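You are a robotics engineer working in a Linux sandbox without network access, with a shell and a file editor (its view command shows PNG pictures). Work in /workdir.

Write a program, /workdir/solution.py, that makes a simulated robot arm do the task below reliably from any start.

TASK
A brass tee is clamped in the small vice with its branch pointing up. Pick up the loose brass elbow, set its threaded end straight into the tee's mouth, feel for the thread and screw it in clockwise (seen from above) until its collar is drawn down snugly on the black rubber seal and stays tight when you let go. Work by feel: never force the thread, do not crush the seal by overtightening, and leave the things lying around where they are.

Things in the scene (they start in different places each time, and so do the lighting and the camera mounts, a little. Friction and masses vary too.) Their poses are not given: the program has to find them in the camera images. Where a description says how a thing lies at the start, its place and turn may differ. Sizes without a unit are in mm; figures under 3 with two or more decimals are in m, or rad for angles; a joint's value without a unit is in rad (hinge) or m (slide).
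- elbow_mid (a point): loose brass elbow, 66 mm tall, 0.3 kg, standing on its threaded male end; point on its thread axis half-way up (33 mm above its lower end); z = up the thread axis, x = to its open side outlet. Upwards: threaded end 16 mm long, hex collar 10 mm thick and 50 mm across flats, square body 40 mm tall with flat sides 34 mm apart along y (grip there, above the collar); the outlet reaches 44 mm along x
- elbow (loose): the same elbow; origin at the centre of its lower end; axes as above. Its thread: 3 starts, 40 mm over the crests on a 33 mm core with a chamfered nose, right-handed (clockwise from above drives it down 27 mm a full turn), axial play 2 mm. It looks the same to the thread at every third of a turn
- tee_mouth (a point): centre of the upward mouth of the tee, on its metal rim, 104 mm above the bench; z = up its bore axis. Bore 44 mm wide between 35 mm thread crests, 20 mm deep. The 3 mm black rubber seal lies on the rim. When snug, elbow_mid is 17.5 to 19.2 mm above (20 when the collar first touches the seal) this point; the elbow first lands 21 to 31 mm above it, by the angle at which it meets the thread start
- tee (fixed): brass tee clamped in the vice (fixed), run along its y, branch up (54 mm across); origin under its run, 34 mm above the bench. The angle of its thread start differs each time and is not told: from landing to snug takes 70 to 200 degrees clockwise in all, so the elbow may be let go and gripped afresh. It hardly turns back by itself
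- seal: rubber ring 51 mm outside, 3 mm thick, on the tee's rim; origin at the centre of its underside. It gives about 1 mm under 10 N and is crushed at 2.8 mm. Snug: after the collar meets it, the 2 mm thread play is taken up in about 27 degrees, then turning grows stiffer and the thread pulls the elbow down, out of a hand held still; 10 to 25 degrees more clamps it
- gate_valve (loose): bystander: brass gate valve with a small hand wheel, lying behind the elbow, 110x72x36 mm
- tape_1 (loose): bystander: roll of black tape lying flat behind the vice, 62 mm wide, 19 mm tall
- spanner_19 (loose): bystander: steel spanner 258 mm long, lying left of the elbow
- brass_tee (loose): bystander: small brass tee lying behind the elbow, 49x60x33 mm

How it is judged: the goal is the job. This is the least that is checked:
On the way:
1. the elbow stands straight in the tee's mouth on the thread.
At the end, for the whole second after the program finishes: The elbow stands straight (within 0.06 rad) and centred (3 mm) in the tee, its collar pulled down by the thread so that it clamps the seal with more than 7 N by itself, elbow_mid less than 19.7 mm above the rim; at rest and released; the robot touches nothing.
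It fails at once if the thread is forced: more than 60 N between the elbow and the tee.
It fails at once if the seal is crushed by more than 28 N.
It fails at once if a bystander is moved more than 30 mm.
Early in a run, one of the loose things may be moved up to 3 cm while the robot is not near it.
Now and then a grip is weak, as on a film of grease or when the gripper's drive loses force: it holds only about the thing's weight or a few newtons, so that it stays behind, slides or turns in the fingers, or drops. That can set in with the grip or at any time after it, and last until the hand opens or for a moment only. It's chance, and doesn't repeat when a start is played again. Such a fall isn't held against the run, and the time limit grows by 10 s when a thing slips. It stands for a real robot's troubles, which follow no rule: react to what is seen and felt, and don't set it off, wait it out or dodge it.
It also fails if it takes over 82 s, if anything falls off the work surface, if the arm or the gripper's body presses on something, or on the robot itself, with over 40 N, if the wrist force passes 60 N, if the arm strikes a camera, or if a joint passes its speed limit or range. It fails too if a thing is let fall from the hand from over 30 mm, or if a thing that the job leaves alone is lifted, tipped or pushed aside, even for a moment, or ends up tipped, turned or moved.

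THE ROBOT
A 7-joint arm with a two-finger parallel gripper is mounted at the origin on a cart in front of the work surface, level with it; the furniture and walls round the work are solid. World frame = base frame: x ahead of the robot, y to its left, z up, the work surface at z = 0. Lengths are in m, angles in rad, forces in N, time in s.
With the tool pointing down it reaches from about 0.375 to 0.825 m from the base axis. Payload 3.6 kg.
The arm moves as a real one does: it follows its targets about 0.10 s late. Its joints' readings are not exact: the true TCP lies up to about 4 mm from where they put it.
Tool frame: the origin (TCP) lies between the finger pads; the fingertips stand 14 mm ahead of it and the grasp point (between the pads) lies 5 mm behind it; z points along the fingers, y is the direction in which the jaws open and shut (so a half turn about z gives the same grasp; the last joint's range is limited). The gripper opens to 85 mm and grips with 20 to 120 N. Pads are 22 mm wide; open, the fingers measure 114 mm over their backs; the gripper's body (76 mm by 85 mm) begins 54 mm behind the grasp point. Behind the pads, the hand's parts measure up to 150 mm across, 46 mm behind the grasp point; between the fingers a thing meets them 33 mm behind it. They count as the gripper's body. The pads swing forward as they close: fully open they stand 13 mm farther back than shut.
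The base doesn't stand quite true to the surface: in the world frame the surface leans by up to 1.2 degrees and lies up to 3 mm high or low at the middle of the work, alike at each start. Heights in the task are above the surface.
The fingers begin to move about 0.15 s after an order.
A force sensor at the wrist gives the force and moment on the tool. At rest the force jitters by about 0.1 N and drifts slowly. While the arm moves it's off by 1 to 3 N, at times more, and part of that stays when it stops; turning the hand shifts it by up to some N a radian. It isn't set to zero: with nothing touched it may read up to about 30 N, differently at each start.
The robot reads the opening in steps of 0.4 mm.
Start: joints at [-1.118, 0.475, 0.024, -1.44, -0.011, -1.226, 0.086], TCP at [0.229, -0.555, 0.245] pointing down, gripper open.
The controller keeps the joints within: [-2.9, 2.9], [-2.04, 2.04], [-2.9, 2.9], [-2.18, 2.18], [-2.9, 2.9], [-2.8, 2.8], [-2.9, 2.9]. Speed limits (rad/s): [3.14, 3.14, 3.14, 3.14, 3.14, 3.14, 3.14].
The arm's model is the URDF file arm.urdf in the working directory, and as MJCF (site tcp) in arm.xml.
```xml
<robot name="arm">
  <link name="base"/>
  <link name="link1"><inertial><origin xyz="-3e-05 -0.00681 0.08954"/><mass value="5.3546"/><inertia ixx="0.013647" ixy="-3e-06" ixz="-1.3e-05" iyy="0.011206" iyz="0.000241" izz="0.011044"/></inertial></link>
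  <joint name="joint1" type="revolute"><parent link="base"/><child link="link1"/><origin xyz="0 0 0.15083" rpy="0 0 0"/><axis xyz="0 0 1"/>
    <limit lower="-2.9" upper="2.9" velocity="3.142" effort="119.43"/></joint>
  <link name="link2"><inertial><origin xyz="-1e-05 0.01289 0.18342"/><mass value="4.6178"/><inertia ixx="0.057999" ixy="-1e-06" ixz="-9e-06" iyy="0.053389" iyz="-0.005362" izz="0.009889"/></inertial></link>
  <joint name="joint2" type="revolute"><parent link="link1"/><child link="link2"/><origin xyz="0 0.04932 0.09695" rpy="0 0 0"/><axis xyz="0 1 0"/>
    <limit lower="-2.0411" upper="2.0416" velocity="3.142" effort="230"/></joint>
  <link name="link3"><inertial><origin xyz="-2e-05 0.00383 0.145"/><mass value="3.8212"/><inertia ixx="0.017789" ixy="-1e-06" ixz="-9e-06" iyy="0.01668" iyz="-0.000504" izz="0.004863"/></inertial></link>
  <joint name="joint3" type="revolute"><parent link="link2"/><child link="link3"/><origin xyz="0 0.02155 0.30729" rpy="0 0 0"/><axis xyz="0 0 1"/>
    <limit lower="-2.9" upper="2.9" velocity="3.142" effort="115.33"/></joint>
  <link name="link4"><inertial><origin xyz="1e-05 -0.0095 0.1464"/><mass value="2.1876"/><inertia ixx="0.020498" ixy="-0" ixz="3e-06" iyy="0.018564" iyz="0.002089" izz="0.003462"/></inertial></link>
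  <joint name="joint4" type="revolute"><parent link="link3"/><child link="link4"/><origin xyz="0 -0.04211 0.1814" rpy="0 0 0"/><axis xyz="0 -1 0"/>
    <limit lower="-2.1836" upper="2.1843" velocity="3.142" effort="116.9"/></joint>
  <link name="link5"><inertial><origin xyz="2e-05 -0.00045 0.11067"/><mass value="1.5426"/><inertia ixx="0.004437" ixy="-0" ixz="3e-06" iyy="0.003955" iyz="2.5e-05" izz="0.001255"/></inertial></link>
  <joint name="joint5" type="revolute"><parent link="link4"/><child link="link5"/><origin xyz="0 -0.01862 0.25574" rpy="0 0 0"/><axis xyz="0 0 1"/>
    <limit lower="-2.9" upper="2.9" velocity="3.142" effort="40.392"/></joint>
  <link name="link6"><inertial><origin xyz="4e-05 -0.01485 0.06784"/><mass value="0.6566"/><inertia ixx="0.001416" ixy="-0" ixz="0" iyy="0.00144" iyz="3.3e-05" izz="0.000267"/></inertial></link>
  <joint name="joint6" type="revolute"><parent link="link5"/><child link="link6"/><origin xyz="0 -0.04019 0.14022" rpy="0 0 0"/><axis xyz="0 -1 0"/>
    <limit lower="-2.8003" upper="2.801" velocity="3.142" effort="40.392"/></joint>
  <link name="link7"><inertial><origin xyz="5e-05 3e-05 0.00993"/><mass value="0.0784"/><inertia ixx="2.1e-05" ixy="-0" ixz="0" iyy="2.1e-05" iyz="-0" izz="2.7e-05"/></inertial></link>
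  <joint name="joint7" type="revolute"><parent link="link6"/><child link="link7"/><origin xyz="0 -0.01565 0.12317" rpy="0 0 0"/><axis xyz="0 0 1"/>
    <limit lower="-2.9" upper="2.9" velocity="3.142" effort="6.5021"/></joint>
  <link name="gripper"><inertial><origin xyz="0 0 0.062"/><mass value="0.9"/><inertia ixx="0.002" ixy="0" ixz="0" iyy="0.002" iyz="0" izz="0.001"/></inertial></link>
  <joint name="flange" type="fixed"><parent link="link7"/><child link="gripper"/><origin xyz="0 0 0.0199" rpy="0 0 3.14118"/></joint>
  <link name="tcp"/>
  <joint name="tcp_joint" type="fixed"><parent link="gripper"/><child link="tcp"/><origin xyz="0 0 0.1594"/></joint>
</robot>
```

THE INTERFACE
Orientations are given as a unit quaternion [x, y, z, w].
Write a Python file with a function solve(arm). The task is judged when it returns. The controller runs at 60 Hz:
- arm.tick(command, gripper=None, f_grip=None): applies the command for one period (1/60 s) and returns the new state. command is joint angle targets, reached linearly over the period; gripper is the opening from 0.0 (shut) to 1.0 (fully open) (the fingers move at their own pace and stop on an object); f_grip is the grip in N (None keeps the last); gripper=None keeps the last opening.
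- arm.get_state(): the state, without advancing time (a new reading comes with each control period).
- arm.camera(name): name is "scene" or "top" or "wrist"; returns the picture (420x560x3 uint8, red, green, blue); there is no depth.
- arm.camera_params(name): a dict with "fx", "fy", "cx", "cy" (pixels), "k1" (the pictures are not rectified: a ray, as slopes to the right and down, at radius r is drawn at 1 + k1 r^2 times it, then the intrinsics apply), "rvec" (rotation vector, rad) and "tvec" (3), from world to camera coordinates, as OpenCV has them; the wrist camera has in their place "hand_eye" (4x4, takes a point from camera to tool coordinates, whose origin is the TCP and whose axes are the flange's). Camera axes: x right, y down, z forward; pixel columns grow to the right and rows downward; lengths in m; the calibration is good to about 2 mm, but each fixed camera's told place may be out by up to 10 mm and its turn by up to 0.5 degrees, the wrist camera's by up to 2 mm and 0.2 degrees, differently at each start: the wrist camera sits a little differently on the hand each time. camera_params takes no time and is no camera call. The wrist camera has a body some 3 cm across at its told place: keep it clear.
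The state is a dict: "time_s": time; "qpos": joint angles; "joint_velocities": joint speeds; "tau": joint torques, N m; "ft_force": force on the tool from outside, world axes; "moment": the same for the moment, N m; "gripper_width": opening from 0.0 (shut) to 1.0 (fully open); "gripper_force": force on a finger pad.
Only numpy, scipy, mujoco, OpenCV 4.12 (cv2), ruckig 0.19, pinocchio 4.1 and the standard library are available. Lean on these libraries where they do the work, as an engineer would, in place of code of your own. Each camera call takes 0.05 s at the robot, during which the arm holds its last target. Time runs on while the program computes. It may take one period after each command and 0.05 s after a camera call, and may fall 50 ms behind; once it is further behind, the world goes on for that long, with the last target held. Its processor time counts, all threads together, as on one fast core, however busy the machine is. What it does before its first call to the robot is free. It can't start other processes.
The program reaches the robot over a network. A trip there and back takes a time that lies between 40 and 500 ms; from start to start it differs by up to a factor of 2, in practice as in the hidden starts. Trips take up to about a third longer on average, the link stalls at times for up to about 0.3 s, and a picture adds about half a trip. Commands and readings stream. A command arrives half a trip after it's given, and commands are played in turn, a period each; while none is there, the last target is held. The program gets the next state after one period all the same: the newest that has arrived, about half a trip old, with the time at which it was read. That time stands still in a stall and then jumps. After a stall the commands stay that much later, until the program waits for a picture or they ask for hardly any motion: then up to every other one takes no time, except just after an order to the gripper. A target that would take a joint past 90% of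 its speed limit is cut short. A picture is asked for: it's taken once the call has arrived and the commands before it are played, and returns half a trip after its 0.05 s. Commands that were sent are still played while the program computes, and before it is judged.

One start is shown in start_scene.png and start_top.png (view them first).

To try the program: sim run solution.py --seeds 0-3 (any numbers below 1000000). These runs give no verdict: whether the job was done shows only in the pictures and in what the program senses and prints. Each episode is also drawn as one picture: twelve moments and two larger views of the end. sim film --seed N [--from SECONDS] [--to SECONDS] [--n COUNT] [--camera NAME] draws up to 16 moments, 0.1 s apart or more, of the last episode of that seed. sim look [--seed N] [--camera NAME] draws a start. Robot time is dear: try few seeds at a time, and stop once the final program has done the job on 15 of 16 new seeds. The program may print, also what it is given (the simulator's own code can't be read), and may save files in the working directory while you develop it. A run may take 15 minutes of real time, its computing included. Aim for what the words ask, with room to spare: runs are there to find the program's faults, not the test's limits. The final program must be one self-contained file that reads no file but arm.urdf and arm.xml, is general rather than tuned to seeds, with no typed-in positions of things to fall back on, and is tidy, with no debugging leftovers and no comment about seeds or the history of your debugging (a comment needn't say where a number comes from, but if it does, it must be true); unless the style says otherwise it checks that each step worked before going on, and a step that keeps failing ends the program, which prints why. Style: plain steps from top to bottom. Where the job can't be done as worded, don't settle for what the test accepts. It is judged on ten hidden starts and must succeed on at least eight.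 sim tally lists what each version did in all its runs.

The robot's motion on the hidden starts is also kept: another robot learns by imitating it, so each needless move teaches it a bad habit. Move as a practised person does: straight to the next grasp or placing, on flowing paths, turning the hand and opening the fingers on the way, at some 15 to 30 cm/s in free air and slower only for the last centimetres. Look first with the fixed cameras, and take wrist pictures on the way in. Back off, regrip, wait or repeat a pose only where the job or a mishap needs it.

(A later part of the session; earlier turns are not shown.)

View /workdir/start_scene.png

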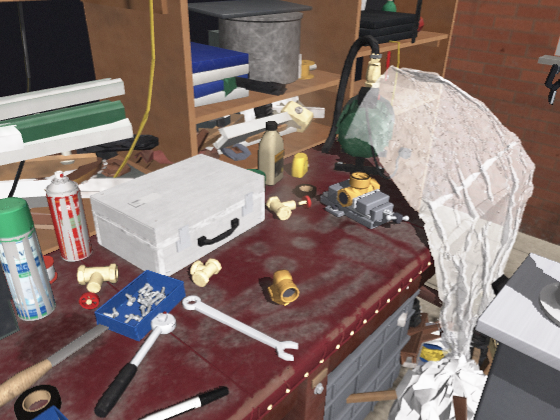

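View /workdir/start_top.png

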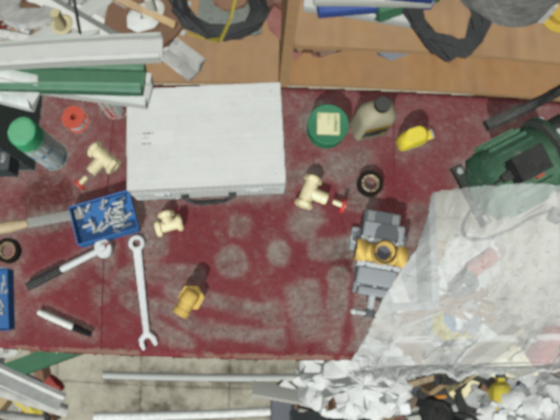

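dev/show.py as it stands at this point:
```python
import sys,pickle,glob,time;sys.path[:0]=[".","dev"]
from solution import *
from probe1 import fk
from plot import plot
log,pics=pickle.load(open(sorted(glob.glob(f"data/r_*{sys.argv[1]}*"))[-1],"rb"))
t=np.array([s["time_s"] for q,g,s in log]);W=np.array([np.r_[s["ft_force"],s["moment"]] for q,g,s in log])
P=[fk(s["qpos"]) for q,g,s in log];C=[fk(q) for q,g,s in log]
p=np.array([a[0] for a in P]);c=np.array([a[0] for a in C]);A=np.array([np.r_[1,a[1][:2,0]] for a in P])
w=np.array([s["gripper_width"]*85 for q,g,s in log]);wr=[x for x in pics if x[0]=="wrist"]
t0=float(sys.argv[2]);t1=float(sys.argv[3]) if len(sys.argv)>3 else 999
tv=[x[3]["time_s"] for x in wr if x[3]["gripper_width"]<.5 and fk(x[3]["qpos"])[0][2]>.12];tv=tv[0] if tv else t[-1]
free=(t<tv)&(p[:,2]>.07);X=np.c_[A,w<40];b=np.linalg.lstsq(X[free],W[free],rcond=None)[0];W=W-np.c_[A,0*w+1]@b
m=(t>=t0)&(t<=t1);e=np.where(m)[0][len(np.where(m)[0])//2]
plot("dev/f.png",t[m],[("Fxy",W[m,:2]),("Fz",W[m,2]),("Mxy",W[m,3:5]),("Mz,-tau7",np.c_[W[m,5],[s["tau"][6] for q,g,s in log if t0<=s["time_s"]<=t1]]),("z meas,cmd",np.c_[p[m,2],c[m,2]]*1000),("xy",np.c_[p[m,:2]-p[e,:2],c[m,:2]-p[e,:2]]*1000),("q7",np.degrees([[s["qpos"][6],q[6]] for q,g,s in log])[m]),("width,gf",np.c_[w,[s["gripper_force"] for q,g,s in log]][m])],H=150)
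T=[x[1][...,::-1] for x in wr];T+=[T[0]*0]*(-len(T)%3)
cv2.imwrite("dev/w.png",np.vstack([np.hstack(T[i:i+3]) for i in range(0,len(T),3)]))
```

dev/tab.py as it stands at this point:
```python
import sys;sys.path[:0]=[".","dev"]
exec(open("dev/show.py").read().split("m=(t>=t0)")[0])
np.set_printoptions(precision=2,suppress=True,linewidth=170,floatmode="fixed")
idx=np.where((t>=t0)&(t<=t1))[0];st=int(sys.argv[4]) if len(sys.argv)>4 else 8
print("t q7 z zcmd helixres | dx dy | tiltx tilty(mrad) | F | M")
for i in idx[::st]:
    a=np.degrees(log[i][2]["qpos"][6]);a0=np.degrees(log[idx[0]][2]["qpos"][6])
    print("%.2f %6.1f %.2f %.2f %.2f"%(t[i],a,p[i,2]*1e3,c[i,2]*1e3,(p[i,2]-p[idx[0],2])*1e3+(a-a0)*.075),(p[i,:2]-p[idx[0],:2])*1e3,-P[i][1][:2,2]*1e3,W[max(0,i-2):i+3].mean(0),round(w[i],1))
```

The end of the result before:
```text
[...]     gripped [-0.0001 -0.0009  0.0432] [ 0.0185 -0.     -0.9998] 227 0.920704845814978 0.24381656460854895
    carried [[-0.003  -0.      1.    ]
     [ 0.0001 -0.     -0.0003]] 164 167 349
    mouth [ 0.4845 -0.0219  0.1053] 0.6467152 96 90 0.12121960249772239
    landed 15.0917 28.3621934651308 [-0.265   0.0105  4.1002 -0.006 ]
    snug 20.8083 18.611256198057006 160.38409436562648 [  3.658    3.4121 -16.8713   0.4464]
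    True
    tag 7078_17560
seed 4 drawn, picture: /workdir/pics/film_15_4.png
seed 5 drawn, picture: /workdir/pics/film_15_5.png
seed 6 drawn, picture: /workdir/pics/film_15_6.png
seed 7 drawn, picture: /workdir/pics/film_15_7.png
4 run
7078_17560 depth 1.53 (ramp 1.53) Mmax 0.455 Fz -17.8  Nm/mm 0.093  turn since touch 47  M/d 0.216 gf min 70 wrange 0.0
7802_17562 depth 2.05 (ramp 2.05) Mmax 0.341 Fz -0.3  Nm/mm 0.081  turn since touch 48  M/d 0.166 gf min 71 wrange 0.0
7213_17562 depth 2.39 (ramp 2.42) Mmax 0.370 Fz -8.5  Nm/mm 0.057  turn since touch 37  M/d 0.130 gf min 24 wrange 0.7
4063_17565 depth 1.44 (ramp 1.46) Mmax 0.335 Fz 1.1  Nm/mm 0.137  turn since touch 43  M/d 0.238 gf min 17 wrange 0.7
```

```bash
cd /workdir; python dev/show.py 7213_17562 0; cp dev/f.png dev/f0.png; python dev/tab.py 7078 18 21.5 6; python dev/tab.py 7802_17562 17.6 21 6; python dev/tab.py 7213_17562 18 21 6;python dev/show.py 7078 0
```

View /workdir/dev/f0.png

View /workdir/pics/film_15_7.png

```text
t q7 z zcmd helixres | dx dy | tiltx tilty(mrad) | F | M
18.01  -21.0 136.25 138.55 0.00 [0.00 0.00] [-4.99 10.30] [ 1.21 -0.09  4.88  0.19  0.02  0.00] 33.0
18.11  -16.9 135.97 138.25 0.03 [0.14 0.08] [-6.23 11.41] [ 0.16  0.90  3.41  0.20 -0.01  0.01] 33.0
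18.21  -12.9 135.68 137.95 0.03 [0.10 0.27] [-6.86 12.63] [ 0.94  0.33  3.67  0.18 -0.01  0.01] 33.0
18.31   -8.8 135.42 137.65 0.09 [-0.20  0.43] [-6.61 13.85] [-0.74  0.05  3.82  0.25  0.01  0.03] 33.0
18.41   -4.7 135.23 137.38 0.20 [-0.69  0.63] [-5.53 15.29] [-0.38  0.71  4.71  0.25 -0.01  0.04] 33.0
18.51   -0.6 135.08 137.26 0.35 [-0.75  0.84] [-5.76 16.64] [-0.48  0.72  5.74  0.26 -0.01  0.06] 33.0
18.61    3.0 134.99 137.23 0.54 [-0.77  1.04] [-5.95 17.84] [-0.03  0.32  5.32  0.26 -0.01  0.06] 33.0
18.71    5.8 134.95 137.21 0.70 [-0.81  1.18] [-5.92 18.73] [-0.65  0.47  6.03  0.28 -0.01  0.06] 33.0
18.81    8.1 134.92 137.21 0.85 [-0.86  1.29] [-5.82 19.48] [ 0.04  0.57  7.09  0.28 -0.02  0.07] 33.0
18.91   10.3 134.91 137.27 1.00 [-0.91  1.39] [-5.67 20.18] [-0.90  0.38  7.40  0.29 -0.01  0.07] 33.0
19.01   12.4 134.91 137.34 1.16 [-0.98  1.48] [-5.43 20.87] [-0.36  0.44  6.33  0.28 -0.02  0.07] 33.0
19.11   14.5 134.92 137.39 1.33 [-1.00  1.54] [-5.33 21.55] [ 0.50  0.12  6.30  0.28 -0.03  0.07] 33.0
19.21   16.6 134.91 137.42 1.48 [-0.94  1.60] [-5.50 22.16] [ 0.17 -0.02  5.32  0.29 -0.06  0.09] 33.0
19.31   18.7 134.85 137.40 1.57 [-0.84  1.67] [-5.95 22.64] [-0.30 -0.36  4.45  0.31 -0.06  0.10] 33.0
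19.41   20.6 134.78 137.37 1.65 [-0.68  1.73] [-6.61 23.10] [-0.65 -0.47  3.16  0.32 -0.06  0.13] 33.0
19.51   22.5 134.73 137.33 1.74 [-0.44  1.77] [-7.48 23.54] [-0.84  0.04  2.03  0.32 -0.05  0.15] 33.0
19.61   24.2 134.68 137.30 1.82 [-0.19  1.80] [-8.42 23.83] [ 0.27  0.18  1.05  0.41 -0.13  0.17] 33.0
19.71   25.8 134.74 137.24 1.99 [-0.16  1.87] [-8.76 24.01] [ 3.93  0.06 -8.37  0.52 -0.78  0.24] 33.0
19.81   27.2 134.75 136.98 2.11 [-0.26  2.01] [-9.19 24.29] [  5.82  -0.26 -15.73   0.56  -1.21   0.30] 33.0
19.91   28.4 134.67 136.57 2.12 [-0.30  2.11] [-9.26 24.57] [  6.24   0.13 -16.65   0.61  -1.26   0.33] 33.0
20.01   29.6 134.59 136.12 2.13 [-0.29  2.15] [-9.50 24.55] [  5.62   0.21 -16.76   0.74  -1.20   0.36] 33.0
20.11   30.8 134.51 135.66 2.14 [-0.27  2.15] [-9.82 24.66] [  5.23   1.68 -15.88   0.89  -1.11   0.37] 33.0
20.21   32.0 134.43 135.22 2.15 [-0.23  2.13] [-10.17  24.79] [  5.48   2.45 -15.55   0.98  -1.01   0.40] 33.0
20.31   33.1 134.35 134.79 2.16 [-0.20  2.10] [-10.52  24.93] [  4.44   2.44 -15.62   1.06  -0.92   0.41] 33.0
20.41   34.3 134.27 134.36 2.17 [-0.17  2.09] [-10.85  25.18] [  4.26   2.63 -16.09   1.07  -0.83   0.43] 33.0
20.51   35.5 134.20 134.06 2.18 [-0.14  2.11] [-11.17  25.57] [  3.74   2.01 -15.83   1.03  -0.76   0.45] 33.0
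20.61   36.6 134.12 134.06 2.19 [-0.11  2.14] [-11.46  25.92] [  4.01   1.68 -15.99   1.01  -0.71   0.47] 33.0
20.71   36.9 134.11 134.06 2.20 [-0.10  2.14] [-11.49  26.03] [  4.03   2.29 -16.70   1.08  -0.74   0.49] 33.0
20.81   37.0 134.11 134.06 2.20 [-0.10  2.14] [-11.48  26.03] [  4.22   2.32 -16.82   1.08  -0.75   0.48] 33.0
20.91   37.0 134.11 134.06 2.21 [-0.10  2.15] [-11.48  26.03] [  4.16   2.33 -16.91   1.08  -0.76   0.49] 33.0
21.01   37.0 134.11 134.06 2.21 [-0.10  2.15] [-11.48  26.03] [  3.38   2.06 -13.75   0.91  -0.61   0.39] 33.0
21.11   37.3 134.43 134.06 2.55 [-1.09  0.25] [-7.77 29.02] [ 0.01 -0.02  4.22  0.02 -0.03  0.00] 43.6
21.21   37.2 134.60 134.06 2.71 [-0.84 -2.10] [-8.97 29.09] [ 0.09 -0.02  4.23  0.02 -0.03  0.00] 58.5
21.31   37.2 134.76 134.06 2.87 [-1.25 -2.74] [-7.83 29.30] [-0.18  0.20  3.60  0.04 -0.03  0.01] 62.0
21.41   37.2 134.64 134.48 2.75 [-1.15 -1.77] [-8.01 29.33] [-0.29 -0.01  4.18  0.03 -0.03 -0.00] 62.0
t q7 z zcmd helixres | dx dy | tiltx tilty(mrad) | F | M
17.60  -25.3 135.60 134.64 0.00 [0.00 0.00] [ 8.68 16.25] [ 0.54 -0.13  5.28 -0.08  0.01 -0.01] 33.0
17.70  -21.3 135.31 134.35 0.00 [-0.07  0.04] [ 8.87 16.27] [ 0.24  0.51  4.94 -0.09  0.00 -0.01] 33.0
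17.80  -17.3 135.01 134.07 0.00 [-0.11  0.07] [ 9.00 16.28] [ 0.43  0.43  5.88 -0.09 -0.00 -0.01] 33.0
17.89  -13.9 134.78 133.79 0.04 [-0.10  0.18] [ 8.97 16.22] [ 0.80 -0.08  6.19 -0.02  0.01  0.02] 33.0
18.00   -9.5 134.51 133.75 0.09 [-0.14  0.34] [ 9.07 16.19] [-0.35  0.79  6.28  0.05  0.02  0.03] 33.0
18.09   -5.9 134.29 133.77 0.15 [-0.27  0.44] [ 9.48 16.23] [0.32 0.62 6.29 0.08 0.02 0.06] 33.0
18.20   -1.8 134.20 133.77 0.36 [-0.36  0.50] [ 9.79 16.29] [0.14 0.27 6.09 0.07 0.02 0.06] 33.0
18.29    1.0 134.20 133.76 0.56 [-0.38  0.53] [ 9.86 16.30] [-0.19  0.76  5.90  0.06  0.02  0.06] 33.0
18.40    3.4 134.20 133.75 0.75 [-0.38  0.54] [ 9.87 16.31] [-0.08  1.02  6.29  0.06  0.01  0.06] 33.0
18.49    5.2 134.20 133.77 0.89 [-0.38  0.56] [ 9.84 16.30] [ 0.14  1.43  6.31  0.05 -0.02  0.05] 33.0
18.59    7.2 134.20 133.79 1.03 [-0.34  0.58] [ 9.72 16.28] [ 0.68  1.28  6.08  0.06 -0.02  0.05] 33.0
18.69    9.2 134.19 133.78 1.17 [-0.29  0.60] [ 9.54 16.25] [ 0.45  0.77  6.24  0.04 -0.02  0.06] 33.0
18.80   11.3 134.15 133.78 1.29 [-0.31  0.62] [ 9.59 16.26] [ 0.01  1.35  5.54  0.00 -0.00  0.08] 33.0
18.90   13.3 134.11 133.76 1.40 [-0.38  0.58] [ 9.82 16.32] [-0.70  0.45  4.08 -0.08 -0.01  0.09] 33.0
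18.99   15.1 133.98 133.72 1.41 [-0.41  0.56] [10.11 16.40] [-0.41  0.78  5.05 -0.14 -0.02  0.10] 33.0
19.10   17.1 133.89 133.69 1.47 [-0.46  0.53] [10.35 16.46] [-0.51  0.31  4.72 -0.19 -0.03  0.12] 33.0
19.19   18.7 133.81 133.65 1.51 [-0.52  0.52] [10.61 16.51] [-0.93  0.39  3.96 -0.23 -0.04  0.14] 33.0
19.29   20.4 133.71 133.62 1.54 [-0.63  0.53] [10.99 16.24] [-0.23 -0.40  3.28 -0.43 -0.07  0.16] 33.0
19.39   22.1 133.61 133.59 1.56 [-0.76  0.60] [11.43 15.90] [-0.03 -1.43  3.50 -0.60 -0.07  0.18] 33.0
19.49   23.5 133.52 133.57 1.58 [-0.80  0.65] [11.53 15.65] [-1.26 -1.60  3.43 -0.69  0.14  0.19] 33.0
19.60   25.0 133.42 133.54 1.59 [-0.80  0.70] [11.32 15.46] [-1.66 -1.68  4.26 -0.72  0.28  0.20] 33.0
19.69   26.1 133.35 133.51 1.61 [-0.77  0.73] [11.16 15.32] [-2.30 -1.52  3.65 -0.78  0.40  0.22] 33.0
19.80   27.4 133.28 133.49 1.63 [-0.74  0.77] [10.97 15.18] [-2.52 -2.01  2.16 -0.82  0.51  0.24] 33.0
19.90   28.5 133.22 133.46 1.65 [-0.71  0.80] [10.82 15.06] [-3.06 -1.80  1.23 -0.87  0.59  0.26] 33.0
19.99   29.6 133.16 133.44 1.67 [-0.69  0.83] [10.70 14.96] [-3.55 -1.83  1.17 -0.91  0.66  0.28] 33.0
20.10   30.8 133.09 133.43 1.70 [-0.67  0.85] [10.58 14.84] [-3.70 -1.96  0.18 -0.95  0.72  0.30] 33.0
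20.19   31.8 133.04 133.43 1.72 [-0.67  0.88] [10.50 14.74] [-3.97 -2.17 -0.06 -0.98  0.78  0.32] 33.0
20.29   32.2 133.00 133.43 1.71 [-0.67  0.89] [10.40 14.73] [-4.17 -2.06  0.14 -0.96  0.79  0.33] 33.0
20.40   32.3 132.98 133.43 1.70 [-0.67  0.89] [10.32 14.73] [-4.24 -1.99  0.76 -0.94  0.81  0.32] 33.0
20.49   32.3 132.97 133.43 1.69 [-0.67  0.89] [10.28 14.74] [-4.23 -1.86  1.25 -0.93  0.81  0.33] 33.0
20.59   32.5 132.92 133.43 1.65 [0.36 2.55] [6.47 9.72] [0.17 1.33 3.55 0.00 0.04 0.01] 39.0
20.70   32.5 132.93 133.43 1.66 [1.17 3.36] [3.70 9.06] [ 0.12  0.68  3.36  0.02  0.01 -0.00] 54.9
20.79   32.4 132.92 133.43 1.64 [1.20 2.69] [3.75 9.06] [ 0.09  0.22  3.60  0.01  0.01 -0.00] 62.0
20.89   32.4 132.89 133.55 1.61 [1.14 3.04] [3.87 9.05] [ 0.07  0.74  3.58  0.03  0.02 -0.00] 62.0
21.00   32.4 132.86 135.36 1.58 [1.16 2.60] [3.93 9.15] [-0.03  0.31  3.40  0.00  0.02 -0.00] 62.0
t q7 z zcmd helixres | dx dy | tiltx tilty(mrad) | F | M
18.01    3.1 134.35 136.84 0.00 [0.00 0.00] [-36.84  -5.56] [ 0.45  0.99  0.37  0.15 -0.05  0.01] 33.0
18.11    7.2 134.18 136.54 0.14 [ 0.05 -0.01] [-38.30  -2.50] [ 1.31  0.83 -0.71  0.17 -0.16  0.02] 33.0
18.21   11.5 134.10 136.23 0.39 [0.06 0.04] [-39.46   0.52] [ 0.93  0.63 -1.72  0.21 -0.15  0.01] 33.0
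18.31   15.8 134.07 135.91 0.68 [0.04 0.09] [-40.39   3.62] [ 0.19  0.85 -2.66  0.22 -0.12  0.02] 33.0
18.41   20.1 134.08 135.57 1.01 [-0.01  0.10] [-41.12   6.78] [-0.32  0.74 -1.17  0.20 -0.07  0.01] 33.0
18.51   24.5 134.12 135.26 1.38 [-0.01  0.06] [-41.86   9.93] [-0.30  0.89 -1.19  0.12  0.00  0.00] 33.0
18.61   28.8 134.24 134.96 1.83 [ 0.04 -0.02] [-42.45  13.01] [-0.76  0.97 -2.35  0.14  0.03  0.01] 33.0
18.71   33.0 134.13 134.62 2.02 [-0.15  0.27] [-42.62  15.62] [-0.39  1.30 -5.10  0.21  0.07  0.04] 33.0
18.81   37.3 133.81 134.27 2.02 [-0.20  0.35] [-42.22  18.85] [-0.27  0.67 -5.41  0.20  0.04  0.03] 33.0
18.91   41.3 133.49 133.92 2.01 [-0.16  0.39] [-42.00  21.75] [-0.21  0.75 -2.10  0.20  0.04  0.04] 33.0
19.01   45.3 133.20 133.77 2.02 [-0.16  0.54] [-41.70  24.77] [ 0.60  1.31  0.02  0.15 -0.12  0.07] 33.0
19.11   48.7 132.97 133.73 2.04 [-0.34  0.59] [-40.94  27.44] [ 1.41  1.35  0.51  0.15 -0.29  0.10] 33.0
19.21   51.2 132.80 133.69 2.06 [-0.48  0.54] [-40.24  29.26] [ 1.67  1.69  1.25  0.21 -0.45  0.12] 33.0
19.31   53.2 132.66 133.65 2.07 [-0.55  0.51] [-39.80  30.70] [ 3.28  1.46  1.43  0.26 -0.64  0.15] 33.0
19.41   55.0 132.57 133.62 2.11 [-0.56  0.54] [-39.13  31.93] [ 2.71  1.92  0.14  0.30 -0.71  0.18] 33.0
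19.51   56.7 132.53 133.58 2.20 [-0.56  0.56] [-37.77  33.63] [ 4.07  2.05 -3.97  0.40 -0.90  0.23] 33.0
19.61   58.1 132.46 133.49 2.24 [-0.54  0.57] [-36.47  35.07] [ 4.45  2.04 -5.41  0.44 -0.93  0.26] 33.0
19.71   59.4 132.38 133.36 2.26 [-0.53  0.57] [-35.64  36.10] [ 4.12  1.71 -6.17  0.44 -0.93  0.28] 33.0
19.81   60.6 132.32 133.20 2.29 [-0.52  0.57] [-34.73  37.20] [ 3.97  2.05 -7.28  0.46 -0.94  0.31] 33.0
19.91   61.9 132.27 133.02 2.33 [-0.50  0.57] [-33.78  38.31] [ 4.55  1.79 -8.98  0.48 -0.94  0.34] 33.0
20.01   63.1 132.21 132.79 2.36 [-0.47  0.57] [-32.89  39.36] [  4.49   1.57 -10.36   0.48  -0.89   0.37] 33.0
20.11   64.3 132.13 132.54 2.38 [-0.43  0.56] [-32.10  40.34] [  3.61   1.70 -10.83   0.45  -0.78   0.38] 33.0
20.21   65.5 132.05 132.31 2.38 [-0.39  0.56] [-31.38  41.26] [  3.01   1.53 -10.24   0.40  -0.62   0.39] 33.0
20.31   66.5 131.98 132.31 2.39 [-0.34  0.57] [-30.81  42.04] [ 1.89  0.88 -9.77  0.33 -0.45  0.38] 33.0
20.41   66.8 131.96 132.31 2.40 [-0.31  0.57] [-30.64  42.22] [  1.45   0.94 -10.36   0.30  -0.33   0.38] 33.0
20.51   66.9 131.96 132.31 2.40 [-0.28  0.54] [-30.58  42.13] [  0.16   2.10 -10.50   0.50  -0.10   0.37] 33.0
20.61   66.9 131.97 132.31 2.40 [-0.25  0.52] [-30.53  42.00] [ -0.89   2.59 -10.22   0.58   0.11   0.36] 33.0
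20.71   66.9 131.97 132.31 2.40 [-0.23  0.50] [-30.43  41.89] [-1.23  2.58 -9.74  0.55  0.18  0.28] 33.0
20.81   67.2 132.92 132.31 3.38 [ 1.08 -0.74] [-31.14  43.16] [-0.52  0.38  2.32  0.05 -0.01 -0.01] 45.0
20.91   67.1 133.19 132.31 3.64 [ 2.25 -2.76] [-32.70  42.59] [-0.64  0.33  1.69  0.05  0.00 -0.01] 59.5
```

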